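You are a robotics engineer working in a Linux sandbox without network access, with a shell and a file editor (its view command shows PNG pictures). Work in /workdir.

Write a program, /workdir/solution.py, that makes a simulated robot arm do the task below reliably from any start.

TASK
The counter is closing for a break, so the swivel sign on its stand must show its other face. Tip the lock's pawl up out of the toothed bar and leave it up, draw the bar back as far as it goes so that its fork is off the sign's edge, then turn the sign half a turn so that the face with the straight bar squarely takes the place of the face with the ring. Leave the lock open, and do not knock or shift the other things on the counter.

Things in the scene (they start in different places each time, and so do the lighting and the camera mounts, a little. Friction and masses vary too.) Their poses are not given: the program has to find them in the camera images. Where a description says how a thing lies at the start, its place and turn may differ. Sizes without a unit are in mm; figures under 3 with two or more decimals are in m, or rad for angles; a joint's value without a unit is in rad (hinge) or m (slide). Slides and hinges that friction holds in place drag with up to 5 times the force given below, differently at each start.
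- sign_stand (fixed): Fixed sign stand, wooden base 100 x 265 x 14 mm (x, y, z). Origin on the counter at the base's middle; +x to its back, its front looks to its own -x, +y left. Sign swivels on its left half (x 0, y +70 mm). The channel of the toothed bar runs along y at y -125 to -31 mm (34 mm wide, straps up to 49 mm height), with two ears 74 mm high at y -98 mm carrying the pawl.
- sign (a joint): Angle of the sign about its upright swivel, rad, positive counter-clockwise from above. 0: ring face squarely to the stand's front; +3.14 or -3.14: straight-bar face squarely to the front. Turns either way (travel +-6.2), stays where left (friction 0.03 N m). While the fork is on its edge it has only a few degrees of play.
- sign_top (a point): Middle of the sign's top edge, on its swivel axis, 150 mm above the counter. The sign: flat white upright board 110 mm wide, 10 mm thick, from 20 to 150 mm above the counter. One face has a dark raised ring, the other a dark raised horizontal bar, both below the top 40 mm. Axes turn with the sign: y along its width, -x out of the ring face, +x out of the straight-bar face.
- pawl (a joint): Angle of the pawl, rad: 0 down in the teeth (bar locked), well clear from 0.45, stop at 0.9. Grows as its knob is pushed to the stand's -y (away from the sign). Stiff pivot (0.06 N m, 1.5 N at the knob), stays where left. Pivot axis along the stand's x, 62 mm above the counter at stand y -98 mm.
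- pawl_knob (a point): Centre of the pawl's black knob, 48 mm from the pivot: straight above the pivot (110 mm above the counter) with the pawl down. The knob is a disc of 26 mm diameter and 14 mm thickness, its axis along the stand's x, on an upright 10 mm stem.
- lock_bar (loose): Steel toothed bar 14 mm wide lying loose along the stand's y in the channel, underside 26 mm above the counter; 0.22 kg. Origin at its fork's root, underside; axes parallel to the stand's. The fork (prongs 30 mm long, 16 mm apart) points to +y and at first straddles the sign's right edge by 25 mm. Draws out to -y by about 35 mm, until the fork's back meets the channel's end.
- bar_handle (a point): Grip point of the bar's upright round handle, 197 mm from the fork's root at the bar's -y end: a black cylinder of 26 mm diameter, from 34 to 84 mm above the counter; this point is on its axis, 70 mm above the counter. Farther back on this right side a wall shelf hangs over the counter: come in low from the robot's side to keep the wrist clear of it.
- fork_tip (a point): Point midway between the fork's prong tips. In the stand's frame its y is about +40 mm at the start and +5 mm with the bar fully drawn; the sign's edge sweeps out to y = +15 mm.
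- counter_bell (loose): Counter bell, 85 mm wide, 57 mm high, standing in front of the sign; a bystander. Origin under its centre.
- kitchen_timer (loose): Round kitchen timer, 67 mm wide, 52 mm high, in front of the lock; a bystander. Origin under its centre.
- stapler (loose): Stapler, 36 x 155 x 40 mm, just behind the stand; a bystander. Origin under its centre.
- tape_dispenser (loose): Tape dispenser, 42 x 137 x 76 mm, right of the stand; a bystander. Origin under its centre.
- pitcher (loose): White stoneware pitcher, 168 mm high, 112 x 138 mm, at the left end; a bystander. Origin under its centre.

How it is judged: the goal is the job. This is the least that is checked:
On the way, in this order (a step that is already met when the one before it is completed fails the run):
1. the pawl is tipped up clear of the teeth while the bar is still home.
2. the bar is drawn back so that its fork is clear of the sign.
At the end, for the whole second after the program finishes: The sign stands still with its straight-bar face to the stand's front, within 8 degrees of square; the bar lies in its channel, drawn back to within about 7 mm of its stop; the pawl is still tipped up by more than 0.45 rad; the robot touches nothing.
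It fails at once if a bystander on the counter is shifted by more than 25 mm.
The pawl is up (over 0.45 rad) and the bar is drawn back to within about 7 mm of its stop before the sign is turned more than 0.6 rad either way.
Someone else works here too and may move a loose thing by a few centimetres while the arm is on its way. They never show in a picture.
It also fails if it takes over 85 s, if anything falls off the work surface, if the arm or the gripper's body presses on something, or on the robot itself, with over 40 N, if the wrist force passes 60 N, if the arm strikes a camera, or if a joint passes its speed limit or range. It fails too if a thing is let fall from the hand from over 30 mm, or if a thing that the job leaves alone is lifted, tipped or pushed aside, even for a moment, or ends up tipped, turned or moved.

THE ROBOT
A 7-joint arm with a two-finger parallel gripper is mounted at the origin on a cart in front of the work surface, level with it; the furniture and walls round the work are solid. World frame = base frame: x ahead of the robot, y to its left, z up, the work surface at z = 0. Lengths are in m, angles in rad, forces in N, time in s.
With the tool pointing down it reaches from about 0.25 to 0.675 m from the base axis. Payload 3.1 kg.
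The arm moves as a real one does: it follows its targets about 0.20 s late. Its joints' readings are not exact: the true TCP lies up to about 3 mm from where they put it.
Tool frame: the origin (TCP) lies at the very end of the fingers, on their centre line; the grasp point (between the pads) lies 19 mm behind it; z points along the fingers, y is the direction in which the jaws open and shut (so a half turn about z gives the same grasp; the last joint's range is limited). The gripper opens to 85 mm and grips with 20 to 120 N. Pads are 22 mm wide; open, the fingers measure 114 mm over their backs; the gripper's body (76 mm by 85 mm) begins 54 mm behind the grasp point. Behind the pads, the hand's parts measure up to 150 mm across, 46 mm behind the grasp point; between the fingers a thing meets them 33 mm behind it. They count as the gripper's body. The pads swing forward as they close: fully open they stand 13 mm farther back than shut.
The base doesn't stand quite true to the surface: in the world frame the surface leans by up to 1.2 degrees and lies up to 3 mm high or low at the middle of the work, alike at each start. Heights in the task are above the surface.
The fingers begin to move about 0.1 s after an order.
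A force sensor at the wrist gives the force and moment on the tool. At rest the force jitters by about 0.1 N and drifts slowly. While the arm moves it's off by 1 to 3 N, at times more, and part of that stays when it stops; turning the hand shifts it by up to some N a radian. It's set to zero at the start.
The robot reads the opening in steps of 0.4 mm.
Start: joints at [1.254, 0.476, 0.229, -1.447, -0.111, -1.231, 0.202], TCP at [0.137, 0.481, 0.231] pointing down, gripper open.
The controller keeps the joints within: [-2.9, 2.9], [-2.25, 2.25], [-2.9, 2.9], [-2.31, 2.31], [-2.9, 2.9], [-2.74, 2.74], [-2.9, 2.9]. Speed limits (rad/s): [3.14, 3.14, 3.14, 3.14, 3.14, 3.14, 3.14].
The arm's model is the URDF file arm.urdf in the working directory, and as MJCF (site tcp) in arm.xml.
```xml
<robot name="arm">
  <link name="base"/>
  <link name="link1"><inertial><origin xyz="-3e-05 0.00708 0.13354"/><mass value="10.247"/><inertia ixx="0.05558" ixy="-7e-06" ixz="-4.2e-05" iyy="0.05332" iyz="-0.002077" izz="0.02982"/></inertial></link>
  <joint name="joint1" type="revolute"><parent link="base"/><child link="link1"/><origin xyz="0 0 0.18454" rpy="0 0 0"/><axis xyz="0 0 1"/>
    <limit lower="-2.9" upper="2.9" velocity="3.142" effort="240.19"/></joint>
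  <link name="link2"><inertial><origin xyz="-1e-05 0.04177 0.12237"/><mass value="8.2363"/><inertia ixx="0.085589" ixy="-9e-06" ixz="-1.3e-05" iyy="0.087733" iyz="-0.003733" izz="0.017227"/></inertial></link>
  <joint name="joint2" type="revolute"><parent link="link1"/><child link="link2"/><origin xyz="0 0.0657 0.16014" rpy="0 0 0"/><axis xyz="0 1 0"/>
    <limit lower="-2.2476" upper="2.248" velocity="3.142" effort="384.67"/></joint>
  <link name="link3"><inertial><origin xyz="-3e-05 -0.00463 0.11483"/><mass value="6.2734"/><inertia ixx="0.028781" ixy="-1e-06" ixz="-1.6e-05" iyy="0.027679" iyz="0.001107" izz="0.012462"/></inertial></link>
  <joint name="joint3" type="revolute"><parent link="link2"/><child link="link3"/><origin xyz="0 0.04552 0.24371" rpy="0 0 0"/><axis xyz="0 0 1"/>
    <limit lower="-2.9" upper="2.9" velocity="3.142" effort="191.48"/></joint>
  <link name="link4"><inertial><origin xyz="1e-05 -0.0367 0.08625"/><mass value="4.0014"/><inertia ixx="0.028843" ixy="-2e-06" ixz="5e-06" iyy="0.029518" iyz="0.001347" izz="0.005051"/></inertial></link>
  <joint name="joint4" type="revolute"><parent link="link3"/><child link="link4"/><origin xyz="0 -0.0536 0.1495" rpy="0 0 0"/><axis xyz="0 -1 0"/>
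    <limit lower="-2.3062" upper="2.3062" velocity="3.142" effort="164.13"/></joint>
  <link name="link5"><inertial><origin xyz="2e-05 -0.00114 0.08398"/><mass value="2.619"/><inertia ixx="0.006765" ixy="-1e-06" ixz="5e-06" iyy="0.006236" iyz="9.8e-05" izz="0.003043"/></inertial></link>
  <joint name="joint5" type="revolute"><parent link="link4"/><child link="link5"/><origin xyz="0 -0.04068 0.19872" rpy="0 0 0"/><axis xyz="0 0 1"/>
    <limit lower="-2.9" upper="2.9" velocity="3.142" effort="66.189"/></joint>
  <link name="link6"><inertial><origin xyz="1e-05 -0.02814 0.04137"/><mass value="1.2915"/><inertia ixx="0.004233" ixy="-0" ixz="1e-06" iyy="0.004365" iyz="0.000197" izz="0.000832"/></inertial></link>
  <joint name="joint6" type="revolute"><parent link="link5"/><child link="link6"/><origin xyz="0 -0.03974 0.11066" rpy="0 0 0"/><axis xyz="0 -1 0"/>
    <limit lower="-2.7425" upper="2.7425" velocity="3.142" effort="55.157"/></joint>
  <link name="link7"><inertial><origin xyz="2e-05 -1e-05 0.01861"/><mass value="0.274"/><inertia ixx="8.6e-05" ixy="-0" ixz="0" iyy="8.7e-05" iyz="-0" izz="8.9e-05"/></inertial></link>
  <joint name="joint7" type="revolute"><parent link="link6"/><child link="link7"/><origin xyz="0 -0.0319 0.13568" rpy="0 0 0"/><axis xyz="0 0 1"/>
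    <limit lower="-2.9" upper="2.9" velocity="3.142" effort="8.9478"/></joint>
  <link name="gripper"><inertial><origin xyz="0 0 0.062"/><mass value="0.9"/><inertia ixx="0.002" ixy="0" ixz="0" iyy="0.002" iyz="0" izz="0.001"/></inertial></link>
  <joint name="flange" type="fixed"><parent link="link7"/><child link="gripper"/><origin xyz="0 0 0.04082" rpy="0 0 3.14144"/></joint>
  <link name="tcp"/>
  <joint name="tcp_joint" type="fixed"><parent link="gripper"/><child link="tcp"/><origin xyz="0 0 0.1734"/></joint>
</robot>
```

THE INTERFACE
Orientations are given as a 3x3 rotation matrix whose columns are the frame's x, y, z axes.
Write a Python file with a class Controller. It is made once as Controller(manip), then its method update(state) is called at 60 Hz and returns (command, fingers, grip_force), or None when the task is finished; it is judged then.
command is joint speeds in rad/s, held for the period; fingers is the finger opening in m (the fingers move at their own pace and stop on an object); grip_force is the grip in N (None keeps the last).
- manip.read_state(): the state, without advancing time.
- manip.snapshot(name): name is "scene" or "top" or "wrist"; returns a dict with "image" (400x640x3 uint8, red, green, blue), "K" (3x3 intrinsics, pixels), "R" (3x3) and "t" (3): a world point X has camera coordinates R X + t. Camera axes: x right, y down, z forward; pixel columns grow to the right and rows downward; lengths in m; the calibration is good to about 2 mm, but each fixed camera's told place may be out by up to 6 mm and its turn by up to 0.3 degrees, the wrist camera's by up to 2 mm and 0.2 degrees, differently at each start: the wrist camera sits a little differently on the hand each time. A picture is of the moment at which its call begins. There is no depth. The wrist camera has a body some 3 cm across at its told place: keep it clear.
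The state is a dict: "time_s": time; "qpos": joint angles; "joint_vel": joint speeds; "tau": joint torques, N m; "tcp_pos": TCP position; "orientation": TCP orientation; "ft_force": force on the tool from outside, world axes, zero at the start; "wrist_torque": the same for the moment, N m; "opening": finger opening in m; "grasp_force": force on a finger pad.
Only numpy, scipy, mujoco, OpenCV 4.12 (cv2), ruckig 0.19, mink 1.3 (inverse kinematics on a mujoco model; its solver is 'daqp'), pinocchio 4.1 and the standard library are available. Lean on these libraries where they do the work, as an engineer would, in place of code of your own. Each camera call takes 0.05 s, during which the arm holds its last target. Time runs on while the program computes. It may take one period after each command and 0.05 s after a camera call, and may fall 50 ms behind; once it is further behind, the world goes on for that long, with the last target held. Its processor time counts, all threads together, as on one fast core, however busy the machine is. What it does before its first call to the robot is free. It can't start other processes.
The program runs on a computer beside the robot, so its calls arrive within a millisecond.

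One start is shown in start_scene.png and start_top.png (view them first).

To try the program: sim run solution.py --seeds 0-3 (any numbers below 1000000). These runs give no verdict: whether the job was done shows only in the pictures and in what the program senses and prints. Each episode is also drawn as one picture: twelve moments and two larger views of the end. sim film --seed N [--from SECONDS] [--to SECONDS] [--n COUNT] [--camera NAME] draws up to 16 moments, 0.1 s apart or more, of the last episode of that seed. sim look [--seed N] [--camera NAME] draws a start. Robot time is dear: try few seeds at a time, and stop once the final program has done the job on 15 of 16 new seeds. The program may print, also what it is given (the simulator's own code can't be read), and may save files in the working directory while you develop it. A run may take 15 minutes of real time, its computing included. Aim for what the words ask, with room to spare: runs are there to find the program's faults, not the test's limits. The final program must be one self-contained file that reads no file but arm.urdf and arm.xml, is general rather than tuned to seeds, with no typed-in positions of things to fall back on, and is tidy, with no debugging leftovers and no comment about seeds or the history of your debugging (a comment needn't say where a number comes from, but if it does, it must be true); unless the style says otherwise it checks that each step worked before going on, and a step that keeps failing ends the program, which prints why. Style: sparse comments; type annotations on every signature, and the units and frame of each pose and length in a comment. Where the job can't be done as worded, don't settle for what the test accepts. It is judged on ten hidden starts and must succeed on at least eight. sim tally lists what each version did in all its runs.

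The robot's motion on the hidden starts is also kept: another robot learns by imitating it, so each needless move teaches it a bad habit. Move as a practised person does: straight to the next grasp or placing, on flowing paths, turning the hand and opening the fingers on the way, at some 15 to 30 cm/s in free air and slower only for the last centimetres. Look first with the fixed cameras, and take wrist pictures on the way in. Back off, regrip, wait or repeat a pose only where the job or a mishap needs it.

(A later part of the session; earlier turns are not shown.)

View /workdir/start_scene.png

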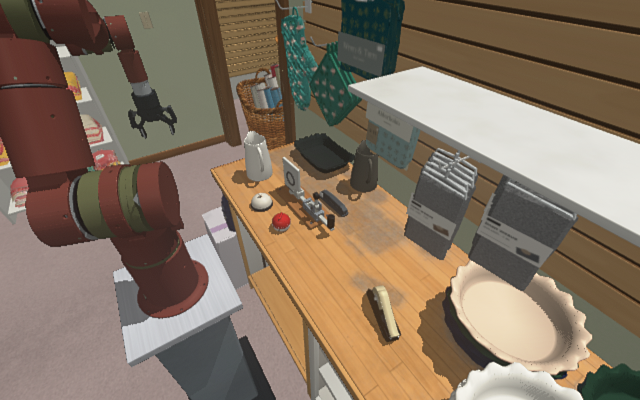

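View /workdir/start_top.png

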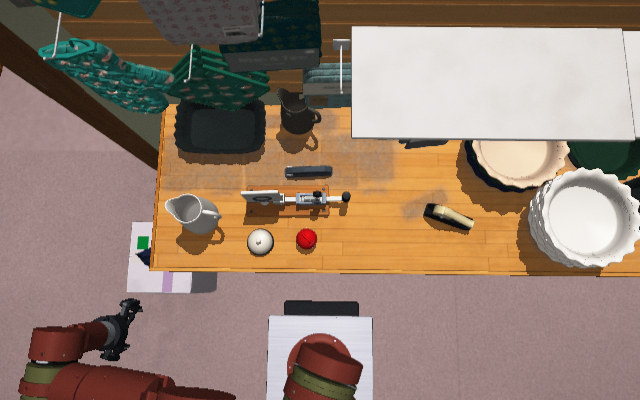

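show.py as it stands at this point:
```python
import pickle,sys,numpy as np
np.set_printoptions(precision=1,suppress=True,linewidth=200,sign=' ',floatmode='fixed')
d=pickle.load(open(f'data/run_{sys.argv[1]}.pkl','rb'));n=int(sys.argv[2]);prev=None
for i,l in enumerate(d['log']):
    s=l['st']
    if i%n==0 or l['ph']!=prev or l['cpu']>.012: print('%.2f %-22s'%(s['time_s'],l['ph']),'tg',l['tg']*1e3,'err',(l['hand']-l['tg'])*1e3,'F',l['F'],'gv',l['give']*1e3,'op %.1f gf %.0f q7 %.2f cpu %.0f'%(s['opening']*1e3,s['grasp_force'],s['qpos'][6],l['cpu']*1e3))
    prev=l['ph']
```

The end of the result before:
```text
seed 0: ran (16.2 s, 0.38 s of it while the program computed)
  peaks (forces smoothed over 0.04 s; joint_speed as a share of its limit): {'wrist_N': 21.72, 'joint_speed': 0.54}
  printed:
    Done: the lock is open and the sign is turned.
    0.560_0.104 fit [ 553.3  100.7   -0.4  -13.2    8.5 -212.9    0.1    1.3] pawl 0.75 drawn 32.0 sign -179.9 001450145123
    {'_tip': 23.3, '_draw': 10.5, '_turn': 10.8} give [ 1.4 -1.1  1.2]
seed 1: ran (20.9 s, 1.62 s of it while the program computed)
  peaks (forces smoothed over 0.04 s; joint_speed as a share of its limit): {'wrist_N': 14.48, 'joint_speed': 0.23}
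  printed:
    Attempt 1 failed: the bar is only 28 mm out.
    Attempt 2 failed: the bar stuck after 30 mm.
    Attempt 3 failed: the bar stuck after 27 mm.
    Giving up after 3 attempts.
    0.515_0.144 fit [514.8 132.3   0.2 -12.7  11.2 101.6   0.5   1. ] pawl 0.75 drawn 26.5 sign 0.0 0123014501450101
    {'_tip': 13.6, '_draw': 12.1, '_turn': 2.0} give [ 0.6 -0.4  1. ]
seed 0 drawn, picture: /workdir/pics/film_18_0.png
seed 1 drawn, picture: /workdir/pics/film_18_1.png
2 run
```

```bash
cd /workdir; python show.py 0.560_0.104 6
```

```bash
cd /workdir; python show.py 0.515_0.144 4 | grep -A3 _draw | head -70
```

View /workdir/pics/film_18_0.png

```text
0.00 _tip_pawl/_travel      tg [-497.5  271.1  231.4] err [-1.1 -3.5 -5.2] F [ 0.0  0.0  0.0] gv [ 0.0  0.0  0.0] op 85.2 gf 0 q7 0.20 cpu 186
0.22 _tip_pawl/_travel      tg [-496.2  270.2  231.5] err [-2.4 -2.6 -5.2] F [-0.1  0.0 -0.2] gv [ 0.0  0.0  0.0] op 85.2 gf 0 q7 0.20 cpu 1
0.32 _tip_pawl/_travel      tg [-489.8  266.1  231.5] err [-8.7  1.5 -5.2] F [-0.2 -0.0 -0.2] gv [ 0.0  0.0  0.0] op 73.2 gf 0 q7 0.20 cpu 1
0.42 _tip_pawl/_travel      tg [-477.6  258.1  231.5] err [-18.9   9.4  -3.5] F [-1.2  0.4  0.0] gv [ 0.0  0.0  0.0] op 59.2 gf 0 q7 0.19 cpu 3
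0.52 _tip_pawl/_travel      tg [-459.5  246.3  231.5] err [-29.6  17.6  -2.0] F [-0.7  0.6 -0.5] gv [ 0.0  0.0  0.0] op 50.0 gf 0 q7 0.18 cpu 2
0.62 _tip_pawl/_travel      tg [-437.5  231.9  231.5] err [-39.0  24.5  -1.2] F [-1.3  0.6 -0.4] gv [ 0.0  0.0  0.0] op 50.0 gf 0 q7 0.14 cpu 0
0.72 _tip_pawl/_travel      tg [-414.8  217.2  231.5] err [-44.3  28.2  -0.9] F [-1.2 -0.5 -0.2] gv [ 0.0  0.0  0.0] op 50.0 gf 0 q7 0.10 cpu 0
0.82 _tip_pawl/_travel      tg [-392.2  202.4  231.5] err [-46.0  29.7  -0.7] F [-1.5 -0.3  0.3] gv [ 0.0  0.0  0.0] op 50.0 gf 0 q7 0.04 cpu 0
0.92 _tip_pawl/_travel      tg [-369.6  187.6  231.5] err [-46.6  30.3  -0.6] F [-0.3 -0.5 -1.2] gv [ 0.0  0.0  0.0] op 50.0 gf 0 q7 -0.02 cpu 0
1.02 _tip_pawl/_travel      tg [-347.0  172.8  231.5] err [-46.9  30.6  -0.4] F [ 0.7  0.3 -0.3] gv [ 0.0  0.0  0.0] op 50.0 gf 0 q7 -0.08 cpu 0
1.12 _tip_pawl/_travel      tg [-324.4  158.1  231.4] err [-46.8  31.7  -0.4] F [-0.7  0.6 -0.2] gv [ 0.0  0.0  0.0] op 50.0 gf 0 q7 -0.15 cpu 0
1.22 _tip_pawl/_travel      tg [-301.9  143.3  231.3] err [-46.9  31.7   0.3] F [ 0.8  1.0 -0.4] gv [ 0.0  0.0  0.0] op 50.0 gf 0 q7 -0.21 cpu 0
1.32 _tip_pawl/_travel      tg [-279.3  128.4  231.1] err [-47.2  31.0  -0.0] F [-1.2 -0.4 -0.8] gv [ 0.0  0.0  0.0] op 50.0 gf 0 q7 -0.27 cpu 0
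1.42 _tip_pawl/_travel      tg [-256.7  113.6  230.8] err [-47.4  31.2   0.1] F [-0.5 -0.1 -1.2] gv [ 0.0  0.0  0.0] op 50.0 gf 0 q7 -0.33 cpu 0
1.52 _tip_pawl/_travel      tg [-234.2   98.8  230.4] err [-48.0  31.6   0.1] F [ 0.1  1.0 -0.7] gv [ 0.0  0.0  0.0] op 50.0 gf 0 q7 -0.39 cpu 0
1.62 _tip_pawl/_travel      tg [-211.7   83.9  229.9] err [-48.0  31.7   0.3] F [-0.6  0.7  0.2] gv [ 0.0  0.0  0.0] op 50.0 gf 0 q7 -0.45 cpu 0
1.72 _tip_pawl/_travel      tg [-189.2   68.9  229.1] err [-48.0  31.9   0.6] F [ 0.0  1.2 -0.5] gv [ 0.0  0.0  0.0] op 50.0 gf 0 q7 -0.50 cpu 0
1.82 _tip_pawl/_travel      tg [-166.8   53.9  228.2] err [-48.0  32.1   0.9] F [-0.5  0.2 -1.1] gv [ 0.0  0.0  0.0] op 50.0 gf 0 q7 -0.55 cpu 4
1.92 _tip_pawl/_travel      tg [-144.4   38.8  226.9] err [-47.9  32.4   1.4] F [ 0.7  0.1 -0.1] gv [ 0.0  0.0  0.0] op 50.0 gf 0 q7 -0.60 cpu 3
2.02 _tip_pawl/_travel      tg [-122.1   23.7  225.1] err [-47.8  32.7   2.1] F [ 0.0 -0.2 -0.4] gv [ 0.0  0.0  0.0] op 50.0 gf 0 q7 -0.64 cpu 1
2.12 _tip_pawl/_travel      tg [-100.0    8.3  222.7] err [-47.5  32.9   3.1] F [-0.7 -0.3  0.2] gv [ 0.0  0.0  0.0] op 50.0 gf 0 q7 -0.68 cpu 2
2.17 _tip_pawl/_travel      tg [-89.1   0.6 221.1] err [-46.9  33.2   3.8] F [-0.7 -0.1 -1.1] gv [ 0.0  0.0  0.0] op 50.0 gf 0 q7 -0.70 cpu 604
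2.42 _tip_pawl/_travel      tg [-78.2  -7.2 219.2] err [-19.2  14.3   1.1] F [ 0.4 -0.4 -1.2] gv [ 0.0  0.0  0.0] op 50.0 gf 0 q7 -0.76 cpu 2
2.52 _tip_pawl/_travel      tg [-56.9 -22.9 214.2] err [-33.6  29.2   6.9] F [-2.0  0.8 -0.5] gv [ 0.0  0.0  0.0] op 50.0 gf 0 q7 -0.78 cpu 2
2.62 _tip_pawl/_travel      tg [-36.7 -39.0 206.3] err [-38.6  34.8  12.4] F [-0.7  0.1 -0.6] gv [ 0.0  0.0  0.0] op 50.0 gf 0 q7 -0.80 cpu 0
2.72 _tip_pawl/_travel      tg [-19.1 -55.0 193.8] err [-38.3  35.6  19.1] F [-0.1  1.4 -1.7] gv [ 0.0  0.0  0.0] op 50.0 gf 0 q7 -0.83 cpu 0
2.78 _tip_pawl/_travel      tg [-10.3 -65.1 181.9] err [-35.0  35.4  25.7] F [ 1.0  0.4 -1.8] gv [ 0.0  0.0  0.0] op 50.0 gf 0 q7 -0.86 cpu 342
2.87 _tip_pawl/_travel      tg [ -7.0 -69.8 174.9] err [-23.7  26.1  23.9] F [ 1.1 -0.6 -0.4] gv [ 0.0  0.0  0.0] op 50.0 gf 0 q7 -0.88 cpu 0
2.97 _tip_pawl/_travel      tg [ -1.8 -81.5 152.2] err [-17.2  23.1  35.7] F [ 0.3 -0.3  0.3] gv [ 0.0  0.0  0.0] op 50.0 gf 0 q7 -0.91 cpu 0
3.03 _tip_pawl/_travel      tg [ -0.6 -87.2 138.7] err [-11.1  22.6  40.3] F [ 0.9 -0.1  1.3] gv [ 0.0  0.0  0.0] op 50.0 gf 0 q7 -0.92 cpu 81
3.12 _tip_pawl/_travel      tg [ -0.4 -89.4 132.9] err [-5.3 15.8 30.8] F [ 1.1 -0.2 -1.5] gv [ 0.0  0.0  0.0] op 50.0 gf 0 q7 -0.93 cpu 1
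3.22 _tip_pawl/_travel      tg [ -0.1 -94.3 120.0] err [-2.8 12.2 27.6] F [-0.2 -1.2 -0.6] gv [ 0.0  0.0  0.0] op 50.0 gf 0 q7 -0.94 cpu 0
3.32 _tip_pawl/_travel      tg [ -0.0 -97.2 112.3] err [-0.8  9.7 21.6] F [ 0.9 -1.2 -1.3] gv [ 0.0  0.0  0.0] op 50.0 gf 0 q7 -0.94 cpu 0
3.42 _tip_pawl/_travel      tg [ -0.0 -99.5 105.7] err [-0.6  7.4 16.4] F [-0.9 -0.6 -1.0] gv [ 0.0  0.0  0.0] op 50.0 gf 0 q7 -0.94 cpu 0
3.52 _tip_pawl/_travel      tg [  -0.0 -101.2  101.2] err [-0.2  5.8 12.6] F [ 0.1  0.2 -1.5] gv [ 0.0  0.0  0.0] op 50.0 gf 0 q7 -0.94 cpu 0
3.62 _tip_pawl/_travel      tg [   0.0 -101.4  100.6] err [-0.0  3.2  6.6] F [-0.3 -0.5 -1.8] gv [ 0.0  0.0  0.0] op 50.0 gf 0 q7 -0.94 cpu 0
3.63 _tip_pawl/_pinch       tg [   0.0 -101.4  100.6] err [-0.1  2.7  5.7] F [ 0.0  0.0  0.0] gv [ 0.0  0.0  0.0] op 50.0 gf 0 q7 -0.94 cpu 0
3.72 _tip_pawl/_pinch       tg [   0.0 -101.4  100.6] err [-0.2  1.3  2.5] F [ 0.0  0.0  0.0] gv [ 0.0  0.0  0.0] op 50.0 gf 0 q7 -0.94 cpu 0
3.82 _tip_pawl/_pinch       tg [   0.0 -101.4  100.6] err [ 0.1  0.8  1.1] F [ 0.0  0.0  0.0] gv [ 0.0  0.0  0.0] op 39.2 gf 0 q7 -0.94 cpu 0
3.92 _tip_pawl/_pinch       tg [   0.0 -101.4  100.6] err [ 0.2  0.6  0.6] F [ 0.0  0.0  0.0] gv [ 0.0  0.0  0.0] op 24.4 gf 0 q7 -0.94 cpu 0
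4.02 _tip_pawl/_pinch       tg [   0.0 -101.4  100.6] err [ 0.7  0.5  0.5] F [ 0.8  3.3  6.0] gv [ 0.0  0.0  0.0] op 13.6 gf 27 q7 -0.94 cpu 0
4.05 _tip_pawl/_carry       tg [   0.0 -101.4  100.6] err [ 0.8  0.5  0.5] F [ 1.4  1.4  2.6] gv [ 0.0 -0.0  0.0] op 13.6 gf 27 q7 -0.94 cpu 8
4.12 _tip_pawl/_carry       tg [   0.0 -102.0  100.6] err [ 0.8  1.1  0.5] F [ 1.6  0.9  2.2] gv [ 0.0 -0.0  0.0] op 13.6 gf 27 q7 -0.94 cpu 0
4.22 _tip_pawl/_carry       tg [   0.0 -106.4  100.3] err [ 0.8  5.5  0.7] F [ 1.8  2.1  4.3] gv [ 0.0 -0.0  0.1] op 13.6 gf 27 q7 -0.94 cpu 3
4.32 _tip_pawl/_carry       tg [   0.0 -112.3   99.3] err [  0.8  11.1   1.4] F [-1.3  8.4 13.8] gv [ 0.0 -0.0  0.3] op 13.6 gf 29 q7 -0.94 cpu 0
4.42 _tip_pawl/_carry       tg [   0.0 -118.1   97.6] err [  1.0  15.4   2.6] F [-3.8 12.3 19.0] gv [-0.0 -0.1  0.6] op 13.6 gf 29 q7 -0.95 cpu 0
4.52 _tip_pawl/_carry       tg [   0.0 -123.6   95.2] err [  1.0  15.3   4.0] F [-2.6 10.2 16.0] gv [-0.1 -0.3  0.9] op 13.6 gf 30 q7 -0.96 cpu 0
4.62 _tip_pawl/_carry       tg [   0.0 -128.7   92.1] err [  1.0  14.3   5.4] F [-2.1  8.8 14.9] gv [-0.1 -0.4  1.0] op 13.6 gf 30 q7 -0.97 cpu 0
4.72 _tip_pawl/_carry       tg [   0.0 -133.3   88.5] err [  1.0  13.4   7.0] F [-2.0  8.0 13.2] gv [-0.1 -0.4  1.1] op 13.6 gf 30 q7 -0.97 cpu 0
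4.82 _tip_pawl/_carry       tg [   0.0 -135.7   86.2] err [  1.0  10.6   6.8] F [-2.0  7.7 12.6] gv [-0.1 -0.5  1.2] op 13.6 gf 30 q7 -0.98 cpu 2
4.90 _tip_pawl/_settle      tg [   0.0 -135.9   86.0] err [ 1.0  6.5  4.5] F [-1.3  6.7 12.5] gv [-0.1 -0.5  1.2] op 13.6 gf 31 q7 -0.98 cpu 0
4.92 _tip_pawl/_settle      tg [   0.0 -135.9   86.0] err [ 1.0  5.8  4.0] F [-1.3  6.9 12.4] gv [-0.1 -0.5  1.2] op 13.6 gf 31 q7 -0.99 cpu 0
5.02 _tip_pawl/_settle      tg [   0.0 -135.9   86.0] err [ 1.0  3.2  2.2] F [-1.1  6.4 12.2] gv [-0.1 -0.5  1.2] op 13.6 gf 31 q7 -0.99 cpu 0
5.12 _tip_pawl/_settle      tg [   0.0 -135.9   86.0] err [ 1.0  2.3  1.6] F [-1.6  6.4 12.4] gv [-0.1 -0.5  1.2] op 13.6 gf 31 q7 -0.99 cpu 0
5.22 _tip_pawl/_settle      tg [   0.0 -135.9   86.0] err [ 1.0  2.0  1.3] F [-1.5  6.3 12.6] gv [-0.1 -0.5  1.2] op 13.6 gf 31 q7 -0.99 cpu 1
5.32 _tip_pawl/_settle      tg [   0.0 -135.9   86.0] err [ 1.0  1.9  1.3] F [-1.6  6.3 12.5] gv [-0.1 -0.5  1.2] op 13.6 gf 31 q7 -0.99 cpu 0
5.42 _tip_pawl/_settle      tg [   0.0 -135.9   86.0] err [ 1.0  1.9  1.2] F [-1.7  6.4 12.5] gv [-0.1 -0.5  1.2] op 13.6 gf 31 q7 -0.99 cpu 0
5.50 _tip_pawl/_release     tg [   0.0 -135.9   86.0] err [ 1.0  1.9  1.2] F [-1.7  6.4 12.7] gv [-0.1 -0.5  1.2] op 13.6 gf 31 q7 -0.99 cpu 1
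5.52 _tip_pawl/_release     tg [   0.0 -135.9   86.0] err [ 1.0  1.9  1.2] F [-1.7  6.3 12.8] gv [-0.1 -0.5  1.2] op 13.6 gf 31 q7 -0.99 cpu 0
5.62 _tip_pawl/_release     tg [   0.0 -135.9   86.0] err [ 1.0  1.7  1.1] F [ 0.8  2.1  1.1] gv [-0.1 -0.5  1.2] op 14.8 gf 0 q7 -0.99 cpu 4
5.63 _draw_bar/_travel      tg [   0.0 -135.9   86.0] err [ 0.6  1.2  0.8] F [-0.2  0.2  1.1] gv [-0.1 -0.5  1.2] op 17.2 gf 0 q7 -0.99 cpu 5
5.72 _draw_bar/_travel      tg [   0.0 -136.8   86.2] err [-0.5  0.3 -0.4] F [-0.0 -0.5  0.3] gv [-0.1 -0.5  1.2] op 29.2 gf 0 q7 -0.99 cpu 0
5.82 _draw_bar/_travel      tg [   0.1 -143.2   86.8] err [-0.6  6.8 -1.1] F [-0.1  0.3  0.3] gv [-0.1 -0.5  1.2] op 44.0 gf 0 q7 -0.99 cpu 0
5.92 _draw_bar/_travel      tg [   0.1 -156.2   86.4] err [-0.5 18.1 -1.0] F [ 0.4  0.5  0.6] gv [-0.1 -0.5  1.2] op 50.0 gf 0 q7 -0.99 cpu 1
6.02 _draw_bar/_travel      tg [   0.2 -171.1   82.0] err [-0.6 26.2  3.5] F [-0.2  0.9  0.6] gv [-0.1 -0.5  1.2] op 50.0 gf 0 q7 -1.01 cpu 0
6.12 _draw_bar/_travel      tg [   0.3 -180.9   74.7] err [  0.0  23.7  10.2] F [-0.2  0.4  0.8] gv [-0.1 -0.5  1.2] op 50.0 gf 0 q7 -1.03 cpu 0
6.22 _draw_bar/_travel      tg [   0.3 -185.7   68.7] err [  0.3  15.4  12.8] F [ 0.1 -1.6  1.1] gv [-0.1 -0.5  1.2] op 50.0 gf 0 q7 -1.04 cpu 0
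6.32 _draw_bar/_travel      tg [   0.3 -188.9   62.7] err [  0.0   9.8  12.8] F [-0.6 -1.0  0.8] gv [-0.1 -0.5  1.2] op 50.0 gf 0 q7 -1.06 cpu 0
6.42 _draw_bar/_travel      tg [   0.3 -190.4   59.1] err [-0.1  6.4 10.0] F [-0.7 -0.1 -0.1] gv [-0.1 -0.5  1.2] op 50.0 gf 0 q7 -1.06 cpu 0
6.50 _draw_bar/_pinch       tg [   0.3 -190.5   58.8] err [-0.2  3.5  5.5] F [ 0.0  0.0  0.0] gv [-0.1 -0.5  1.2] op 50.0 gf 0 q7 -1.06 cpu 1
6.52 _draw_bar/_pinch       tg [   0.3 -190.5   58.8] err [-0.3  3.0  4.7] F [ 0.0  0.0  0.0] gv [-0.1 -0.5  1.2] op 50.0 gf 0 q7 -1.06 cpu 1
6.62 _draw_bar/_pinch       tg [   0.3 -190.5   58.8] err [-0.4  1.3  1.5] F [ 0.0  0.0  0.0] gv [-0.1 -0.5  1.2] op 48.8 gf 0 q7 -1.06 cpu 0
6.72 _draw_bar/_pinch       tg [   0.3 -190.5   58.8] err [-0.1  0.9  0.6] F [-0.2 -0.1  0.0] gv [-0.1 -0.5  1.2] op 34.4 gf 0 q7 -1.07 cpu 0
6.82 _draw_bar/_pinch       tg [   0.3 -190.5   58.8] err [ 0.1  0.7  0.4] F [-0.5  0.5  0.9] gv [-0.1 -0.5  1.2] op 25.2 gf 25 q7 -1.07 cpu 0
6.83 _draw_bar/_carry       tg [   0.3 -190.5   58.8] err [ 0.1  0.7  0.4] F [-0.6  0.4  1.1] gv [-0.1 -0.5  1.2] op 25.2 gf 25 q7 -1.07 cpu 6
6.92 _draw_bar/_carry       tg [   0.3 -191.5   58.8] err [ 0.1  1.6  0.2] F [-0.6  0.5  1.3] gv [-0.1 -0.5  1.2] op 25.2 gf 25 q7 -1.07 cpu 1
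7.02 _draw_bar/_carry       tg [   0.3 -196.9   58.8] err [ 0.2  6.9  0.1] F [-0.5  0.9  1.6] gv [-0.1 -0.5  1.2] op 25.2 gf 25 q7 -1.07 cpu 1
7.12 _draw_bar/_carry       tg [   0.3 -203.9   58.8] err [ 0.3 11.9 -0.0] F [-0.4  1.4  1.9] gv [-0.1 -0.5  1.2] op 25.2 gf 25 q7 -1.07 cpu 0
7.22 _draw_bar/_carry       tg [   0.3 -210.9   58.8] err [ 0.0 13.5 -0.3] F [-0.5  1.2  1.6] gv [-0.1 -0.5  1.2] op 25.2 gf 25 q7 -1.08 cpu 1
7.32 _draw_bar/_carry       tg [   0.3 -217.9   58.8] err [-0.3 13.7 -0.6] F [-0.0  0.9  1.8] gv [-0.1 -0.5  1.2] op 25.2 gf 25 q7 -1.09 cpu 1
7.42 _draw_bar/_carry       tg [   0.3 -222.7   58.8] err [-0.4 11.9 -0.6] F [-0.8  0.7  1.5] gv [-0.1 -0.5  1.2] op 25.2 gf 25 q7 -1.10 cpu 1
7.52 _draw_bar/_carry       tg [   0.3 -224.2   58.8] err [-0.4  6.8 -0.4] F [-0.2  0.2  0.7] gv [-0.1 -0.5  1.2] op 25.2 gf 25 q7 -1.11 cpu 1
7.62 _draw_bar/_carry       tg [   0.3 -225.4   58.8] err [-0.4  3.8 -0.3] F [-0.3  0.1  0.2] gv [-0.1 -0.5  1.2] op 25.2 gf 25 q7 -1.12 cpu 0
7.72 _draw_bar/_carry       tg [   0.3 -226.6   58.8] err [-0.2  3.3 -0.3] F [-0.2  0.6  0.1] gv [-0.1 -0.5  1.2] op 25.2 gf 25 q7 -1.13 cpu 0
7.82 _draw_bar/_carry       tg [   0.3 -227.8   58.8] err [-0.1  3.1 -0.3] F [-0.2  0.7  0.0] gv [-0.1 -0.5  1.2] op 25.2 gf 25 q7 -1.13 cpu 0
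7.92 _draw_bar/_carry       tg [   0.3 -229.0   58.8] err [-0.1  3.0 -0.3] F [-0.5  2.1  0.5] gv [-0.1 -0.5  1.2] op 25.2 gf 25 q7 -1.13 cpu 0
8.02 _draw_bar/_carry       tg [   0.3 -230.2   58.8] err [ 0.1  4.1 -0.5] F [-0.7  4.2  0.3] gv [-0.1 -0.5  1.2] op 25.2 gf 25 q7 -1.14 cpu 0
8.12 _draw_bar/_carry       tg [   0.3 -231.4   58.8] err [ 0.3  5.2 -0.8] F [-1.0  7.7  0.2] gv [-0.1 -0.5  1.2] op 25.2 gf 25 q7 -1.14 cpu 0
8.18 _draw_bar/_release     tg [   0.7 -226.3   57.8] err [-0.0 -0.0 -0.0] F [-1.0  9.3  0.1] gv [-0.1 -0.5  1.2] op 25.2 gf 25 q7 -1.14 cpu 0
8.22 _draw_bar/_release     tg [   0.7 -226.3   57.8] err [ 0.1 -0.0 -0.1] F [-1.2 10.0  0.2] gv [-0.1 -0.5  1.2] op 25.2 gf 25 q7 -1.14 cpu 1
8.32 _draw_bar/_release     tg [   0.7 -226.3   57.8] err [-0.1 -1.4  0.2] F [-0.1 -1.0  1.0] gv [-0.1 -0.5  1.2] op 28.8 gf 0 q7 -1.14 cpu 0
8.33 _turn_sign/_travel     tg [   0.7 -226.3   57.8] err [-0.4 -2.1  0.3] F [-0.7 -1.8  1.0] gv [-0.1 -0.5  1.2] op 30.8 gf 0 q7 -1.14 cpu 9
8.42 _turn_sign/_travel     tg [   0.7 -225.5   58.5] err [-0.4 -3.6 -0.3] F [-0.9 -0.6  0.2] gv [-0.1 -0.5  1.2] op 43.2 gf 0 q7 -1.14 cpu 2
8.52 _turn_sign/_travel     tg [   0.7 -220.8   62.8] err [-0.3 -7.4 -4.6] F [-0.7 -0.0 -0.1] gv [-0.1 -0.5  1.2] op 50.0 gf 0 q7 -1.14 cpu 2
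8.62 _turn_sign/_travel     tg [   0.6 -210.5   71.5] err [ -1.0 -16.7 -12.1] F [-0.3 -1.4 -0.8] gv [-0.1 -0.5  1.2] op 50.0 gf 0 q7 -1.14 cpu 2
8.72 _turn_sign/_travel     tg [   0.5 -194.3   83.9] err [ -0.8 -26.3 -20.0] F [-0.0 -0.9  0.2] gv [-0.1 -0.5  1.2] op 50.0 gf 0 q7 -1.13 cpu 0
8.82 _turn_sign/_travel     tg [   0.4 -172.9   98.6] err [ -0.4 -36.7 -26.2] F [-0.2 -0.5 -1.3] gv [-0.1 -0.5  1.2] op 50.0 gf 0 q7 -1.12 cpu 0
8.92 _turn_sign/_travel     tg [   0.3 -149.9  112.7] err [ -0.1 -43.8 -28.6] F [-0.7 -0.8  0.4] gv [-0.1 -0.5  1.2] op 50.0 gf 0 q7 -1.10 cpu 0
9.02 _turn_sign/_travel     tg [   0.2 -126.3  125.7] err [  0.4 -47.2 -28.2] F [-0.3 -0.6  0.6] gv [-0.1 -0.5  1.2] op 50.0 gf 0 q7 -1.07 cpu 1
9.12 _turn_sign/_travel     tg [   0.2 -102.1  137.7] err [  0.5 -48.6 -26.9] F [-0.7 -0.8  0.7] gv [-0.1 -0.5  1.2] op 50.0 gf 0 q7 -1.04 cpu 0
9.15 _turn_sign/_travel     tg [  0.2 -93.9 141.5] err [  0.5 -49.0 -26.4] F [ 0.1  0.2  0.2] gv [-0.1 -0.5  1.2] op 50.0 gf 0 q7 -1.04 cpu 19
9.22 _turn_sign/_travel     tg [  0.2 -89.8 143.3] err [  0.8 -37.6 -19.6] F [-0.6 -0.8 -0.8] gv [-0.1 -0.5  1.2] op 50.0 gf 0 q7 -1.03 cpu 26
9.27 _turn_sign/_travel     tg [  0.1 -77.4 148.5] err [  1.2 -39.0 -19.0] F [ 0.8  0.9  0.6] gv [-0.1 -0.5  1.2] op 50.0 gf 0 q7 -1.02 cpu 0
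9.37 _turn_sign/_travel     tg [  0.1 -52.1 157.9] err [  0.3 -47.0 -19.7] F [-0.6 -0.6 -0.1] gv [-0.1 -0.5  1.2] op 50.0 gf 0 q7 -1.01 cpu 0
9.47 _turn_sign/_travel     tg [  0.1 -26.1 165.4] err [  0.0 -51.7 -18.3] F [-0.1 -0.8  0.6] gv [-0.1 -0.5  1.2] op 50.0 gf 0 q7 -1.01 cpu 3
9.57 _turn_sign/_travel     tg [   0.0    0.4  170.3] err [  0.3 -54.2 -14.2] F [ 0.5 -0.5  0.6] gv [-0.1 -0.5  1.2] op 50.0 gf 0 q7 -1.01 cpu 0
9.67 _turn_sign/_travel     tg [   0.0   27.3  170.5] err [  0.1 -55.3  -7.1] F [ 0.4 -0.4  1.8] gv [-0.1 -0.5  1.2] op 50.0 gf 0 q7 -1.02 cpu 0
9.77 _turn_sign/_travel     tg [   0.0   50.7  163.2] err [  0.3 -52.9   5.1] F [-0.4  0.4  1.2] gv [-0.1 -0.5  1.2] op 50.0 gf 0 q7 -1.02 cpu 2
9.87 _turn_sign/_travel     tg [   0.0   63.5  150.4] err [  0.7 -41.8  18.6] F [-0.9 -0.7  1.6] gv [-0.1 -0.5  1.2] op 50.0 gf 0 q7 -1.01 cpu 0
9.88 _turn_sign/_travel     tg [   0.0   64.6  148.3] err [  1.0 -39.2  20.2] F [-0.7 -0.9  1.8] gv [-0.1 -0.5  1.2] op 50.0 gf 0 q7 -1.00 cpu 82
10.02 _turn_sign/_travel     tg [   0.0   67.9  140.0] err [ -0.7 -15.6  16.5] F [-1.2  2.2 -0.8] gv [-0.1 -0.5  1.2] op 50.0 gf 0 q7 -0.98 cpu 2
10.12 _turn_sign/_travel     tg [   0.0   69.4  132.8] err [-1.0 -8.5 15.2] F [ 0.4  0.5  0.2] gv [-0.1 -0.5  1.2] op 50.0 gf 0 q7 -0.97 cpu 0
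10.22 _turn_sign/_travel     tg [   0.0   69.9  126.1] err [ 0.1 -4.2 14.7] F [-0.7  0.5  0.9] gv [-0.1 -0.5  1.2] op 50.0 gf 0 q7 -0.96 cpu 0
10.32 _turn_sign/_travel     tg [   0.0   70.0  123.1] err [ 0.3 -1.9 10.7] F [-0.2 -0.2  0.8] gv [-0.1 -0.5  1.2] op 50.0 gf 0 q7 -0.96 cpu 0
10.38 _turn_sign/_pinch      tg [ -0.0  70.0 123.0] err [-0.1 -1.3  6.3] F [ 0.0  0.0  0.0] gv [-0.1 -0.5  1.2] op 50.0 gf 0 q7 -0.95 cpu 0
10.42 _turn_sign/_pinch      tg [ -0.0  70.0 123.0] err [-0.2 -1.1  4.5] F [ 0.0  0.0  0.0] gv [-0.1 -0.5  1.2] op 50.0 gf 0 q7 -0.95 cpu 0
10.52 _turn_sign/_pinch      tg [ -0.0  70.0 123.0] err [-0.2 -0.5  1.6] F [ 0.0  0.0  0.0] gv [-0.1 -0.5  1.2] op 46.4 gf 0 q7 -0.95 cpu 1
10.62 _turn_sign/_pinch      tg [ -0.0  70.0 123.0] err [ 0.1 -0.1  0.9] F [ 0.0  0.0  0.0] gv [-0.1 -0.5  1.2] op 31.6 gf 0 q7 -0.95 cpu 0
10.72 _turn_sign/_pinch      tg [ -0.0  70.0 123.0] err [ 0.1  0.1  0.5] F [-0.1 -0.1  0.1] gv [-0.1 -0.5  1.2] op 16.8 gf 0 q7 -0.95 cpu 0
10.82 _turn_sign/_carry      tg [   0.0   70.0  123.0] err [ 1.4  0.1  0.6] F [ 3.8  1.4 -1.2] gv [-0.1 -0.5  1.2] op 9.6 gf 26 q7 -0.95 cpu 6
10.92 _turn_sign/_carry      tg [   0.0   70.0  123.0] err [ 1.3  0.1  0.6] F [ 3.6  0.8  1.3] gv [ 0.0 -0.5  1.2] op 9.6 gf 27 q7 -0.95 cpu 0
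11.02 _turn_sign/_carry      tg [   0.0   70.0  123.0] err [ 1.3  0.1  0.6] F [ 4.1 -0.1  2.1] gv [ 0.1 -0.5  1.2] op 9.6 gf 27 q7 -0.95 cpu 0
11.12 _turn_sign/_carry      tg [   0.0   70.0  123.0] err [ 1.1  0.1  0.6] F [ 4.5 -0.5  3.1] gv [ 0.2 -0.5  1.2] op 9.6 gf 27 q7 -0.92 cpu 0
11.22 _turn_sign/_carry      tg [   0.0   70.0  123.0] err [ 1.0  0.1  0.6] F [ 4.1  0.6  3.9] gv [ 0.3 -0.5  1.2] op 9.6 gf 27 q7 -0.84 cpu 0
11.32 _turn_sign/_carry      tg [   0.0   70.0  123.0] err [ 0.9  0.1  0.5] F [ 4.9 -0.9  6.2] gv [ 0.4 -0.5  1.2] op 9.6 gf 28 q7 -0.71 cpu 0
11.42 _turn_sign/_carry      tg [   0.0   70.0  123.0] err [ 0.7  0.1  0.5] F [ 5.4 -1.8  5.3] gv [ 0.5 -0.5  1.2] op 9.6 gf 28 q7 -0.56 cpu 2
11.52 _turn_sign/_carry      tg [   0.0   70.0  123.0] err [ 0.6  0.2  0.5] F [ 4.9 -1.2  6.0] gv [ 0.6 -0.5  1.2] op 9.6 gf 28 q7 -0.40 cpu 2
11.62 _turn_sign/_carry      tg [   0.0   70.0  123.0] err [ 0.4  0.2  0.5] F [ 4.5 -1.8  7.4] gv [ 0.7 -0.5  1.2] op 9.6 gf 28 q7 -0.23 cpu 0
11.72 _turn_sign/_carry      tg [   0.0   70.0  123.0] err [ 0.3  0.3  0.5] F [ 4.7 -2.2  7.9] gv [ 0.8 -0.5  1.2] op 9.6 gf 28 q7 -0.06 cpu 4
11.82 _turn_sign/_carry      tg [   0.0   70.0  123.0] err [ 0.1  0.4  0.5] F [ 4.0 -2.4  8.3] gv [ 0.9 -0.6  1.2] op 9.6 gf 28 q7 0.11 cpu 0
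11.92 _turn_sign/_carry      tg [   0.0   70.0  123.0] err [ 0.0  0.4  0.5] F [ 5.2 -2.0  8.8] gv [ 1.0 -0.6  1.2] op 9.6 gf 28 q7 0.28 cpu 0
12.02 _turn_sign/_carry      tg [   0.0   70.0  123.0] err [-0.1  0.5  0.5] F [ 4.2 -2.8  7.8] gv [ 1.1 -0.6  1.2] op 9.6 gf 28 q7 0.44 cpu 2
12.12 _turn_sign/_carry      tg [   0.0   70.0  123.0] err [-0.2  0.6  0.5] F [ 4.2 -2.8  8.8] gv [ 1.2 -0.6  1.2] op 9.6 gf 28 q7 0.61 cpu 2
12.22 _turn_sign/_carry      tg [   0.0   70.0  123.0] err [-0.2  0.8  0.5] F [ 3.8 -3.3  9.3] gv [ 1.2 -0.7  1.2] op 9.6 gf 28 q7 0.78 cpu 0
12.32 _turn_sign/_carry      tg [   0.0   70.0  123.0] err [-0.3  0.9  0.5] F [ 3.5 -2.7  8.6] gv [ 1.3 -0.7  1.2] op 9.6 gf 28 q7 0.95 cpu 0
12.42 _turn_sign/_carry      tg [   0.0   70.0  123.0] err [-0.3  0.9  0.5] F [ 2.1 -2.4  9.1] gv [ 1.3 -0.7  1.2] op 9.6 gf 28 q7 1.12 cpu 1
12.52 _turn_sign/_carry      tg [   0.0   70.0  123.0] err [-0.2  1.0  0.5] F [ 2.4 -2.5  8.8] gv [ 1.4 -0.8  1.2] op 9.6 gf 28 q7 1.29 cpu 0
12.62 _turn_sign/_carry      tg [   0.0   70.0  123.0] err [-0.2  1.1  0.5] F [ 2.1 -3.3  9.6] gv [ 1.4 -0.8  1.2] op 9.6 gf 28 q7 1.46 cpu 0
12.72 _turn_sign/_carry      tg [   0.0   70.0  123.0] err [-0.2  1.2  0.5] F [ 2.1 -4.5  8.6] gv [ 1.4 -0.9  1.2] op 9.6 gf 28 q7 1.63 cpu 2
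12.82 _turn_sign/_carry      tg [   0.0   70.0  123.0] err [-0.1  1.4  0.5] F [ 1.8 -4.3  8.4] gv [ 1.4 -1.0  1.2] op 9.6 gf 28 q7 1.80 cpu 1
12.92 _turn_sign/_carry      tg [   0.0   70.0  123.0] err [-0.1  1.4  0.5] F [ 2.1 -4.1  8.2] gv [ 1.4 -1.1  1.2] op 9.6 gf 28 q7 1.95 cpu 0
13.02 _turn_sign/_carry      tg [   0.0   70.0  123.0] err [-0.0  1.5  0.5] F [ 2.5 -4.4  8.1] gv [ 1.4 -1.1  1.2] op 9.6 gf 28 q7 2.07 cpu 0
13.03 _turn_sign/_settle     tg [   0.0   70.0  123.0] err [-0.0  1.5  0.5] F [ 2.2 -3.9  8.6] gv [ 1.4 -1.1  1.2] op 9.6 gf 28 q7 2.08 cpu 0
13.12 _turn_sign/_settle     tg [   0.0   70.0  123.0] err [-0.0  1.5  0.5] F [ 1.6 -3.3  8.4] gv [ 1.4 -1.1  1.2] op 9.6 gf 28 q7 2.13 cpu 0
13.22 _turn_sign/_settle     tg [   0.0   70.0  123.0] err [-0.0  1.5  0.5] F [ 1.9 -3.5  8.3] gv [ 1.4 -1.1  1.2] op 9.6 gf 28 q7 2.16 cpu 0
13.32 _turn_sign/_settle     tg [   0.0   70.0  123.0] err [-0.0  1.5  0.5] F [ 2.1 -3.6  8.1] gv [ 1.4 -1.1  1.2] op 9.6 gf 28 q7 2.17 cpu 2
13.42 _turn_sign/_settle     tg [   0.0   70.0  123.0] err [-0.0  1.5  0.5] F [ 1.9 -3.3  8.2] gv [ 1.4 -1.1  1.2] op 9.6 gf 28 q7 2.17 cpu 0
13.52 _turn_sign/_settle     tg [   0.0   70.0  123.0] err [-0.0  1.5  0.5] F [ 1.8 -3.2  8.1] gv [ 1.4 -1.1  1.2] op 9.6 gf 28 q7 2.18 cpu 0
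13.62 _turn_sign/_settle     tg [   0.0   70.0  123.0] err [-0.0  1.5  0.5] F [ 1.8 -3.3  8.1] gv [ 1.4 -1.1  1.2] op 9.6 gf 28 q7 2.18 cpu 0
13.63 _turn_sign/_release    tg [   0.0   70.0  123.0] err [-0.0  1.5  0.5] F [ 1.8 -3.3  8.1] gv [ 1.4 -1.1  1.2] op 9.6 gf 28 q7 2.18 cpu 0
13.72 _turn_sign/_release    tg [   0.0   70.0  123.0] err [-0.0  1.5  0.5] F [ 1.8 -3.4  8.1] gv [ 1.4 -1.1  1.2] op 9.6 gf 28 q7 2.18 cpu 0
13.77 _turn_sign/_rise       tg [   0.0   70.0  123.0] err [-0.9  1.1 -0.0] F [-0.8 -5.4  0.9] gv [ 1.4 -1.1  1.2] op 13.2 gf 0 q7 2.18 cpu 1
13.82 _turn_sign/_rise       tg [   0.0   70.0  123.3] err [-1.6  0.9 -1.4] F [ 0.3 -4.6 -0.9] gv [ 1.4 -1.1  1.2] op 20.4 gf 0 q7 2.18 cpu 1
13.92 _turn_sign/_rise       tg [   0.0   70.0  127.5] err [-1.4  0.6 -5.4] F [-0.1 -4.9  0.0] gv [ 1.4 -1.1  1.2] op 35.2 gf 0 q7 2.18 cpu 0
14.02 _turn_sign/_rise       tg [   0.0   70.0  138.5] err [ -1.8  -0.0 -16.1] F [ 0.1 -4.9 -0.5] gv [ 1.4 -1.1  1.2] op 49.2 gf 0 q7 2.18 cpu 0
14.12 _turn_sign/_rise       tg [   0.0   70.0  154.0] err [ -2.0  -0.0 -26.4] F [ 0.3 -4.7 -0.8] gv [ 1.4 -1.1  1.2] op 50.0 gf 0 q7 2.18 cpu 1
14.22 _turn_sign/_rise       tg [   0.0   70.0  168.2] err [ -0.8  -0.2 -28.8] F [ 0.8 -5.0 -0.7] gv [ 1.4 -1.1  1.2] op 50.0 gf 0 q7 2.18 cpu 0
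14.32 _turn_sign/_rise       tg [   0.0   70.0  176.2] err [ -0.0   0.3 -22.5] F [ 0.0 -4.7  0.3] gv [ 1.4 -1.1  1.2] op 50.0 gf 0 q7 2.18 cpu 0
14.42 _turn_sign/_rise       tg [   0.0   70.0  178.0] err [  0.5   0.5 -11.9] F [ 0.6 -4.9  0.2] gv [ 1.4 -1.1  1.2] op 50.0 gf 0 q7 2.18 cpu 0
14.47 _turn_sign/_rise/_settle tg [   0.0   70.0  178.0] err [ 0.6  0.5 -7.5] F [ 0.6 -4.7  0.8] gv [ 1.4 -1.1  1.2] op 50.0 gf 0 q7 2.18 cpu 0
14.52 _turn_sign/_rise/_settle tg [   0.0   70.0  178.0] err [ 0.5  0.5 -4.6] F [ 0.4 -4.5  0.6] gv [ 1.4 -1.1  1.2] op 50.0 gf 0 q7 2.18 cpu 0
14.58                        tg [   0.0   70.0  178.0] err [ 0.1  0.3 -2.7] F [ 0.4 -4.7 -0.3] gv [ 1.4 -1.1  1.2] op 50.0 gf 0 q7 2.18 cpu 1
```

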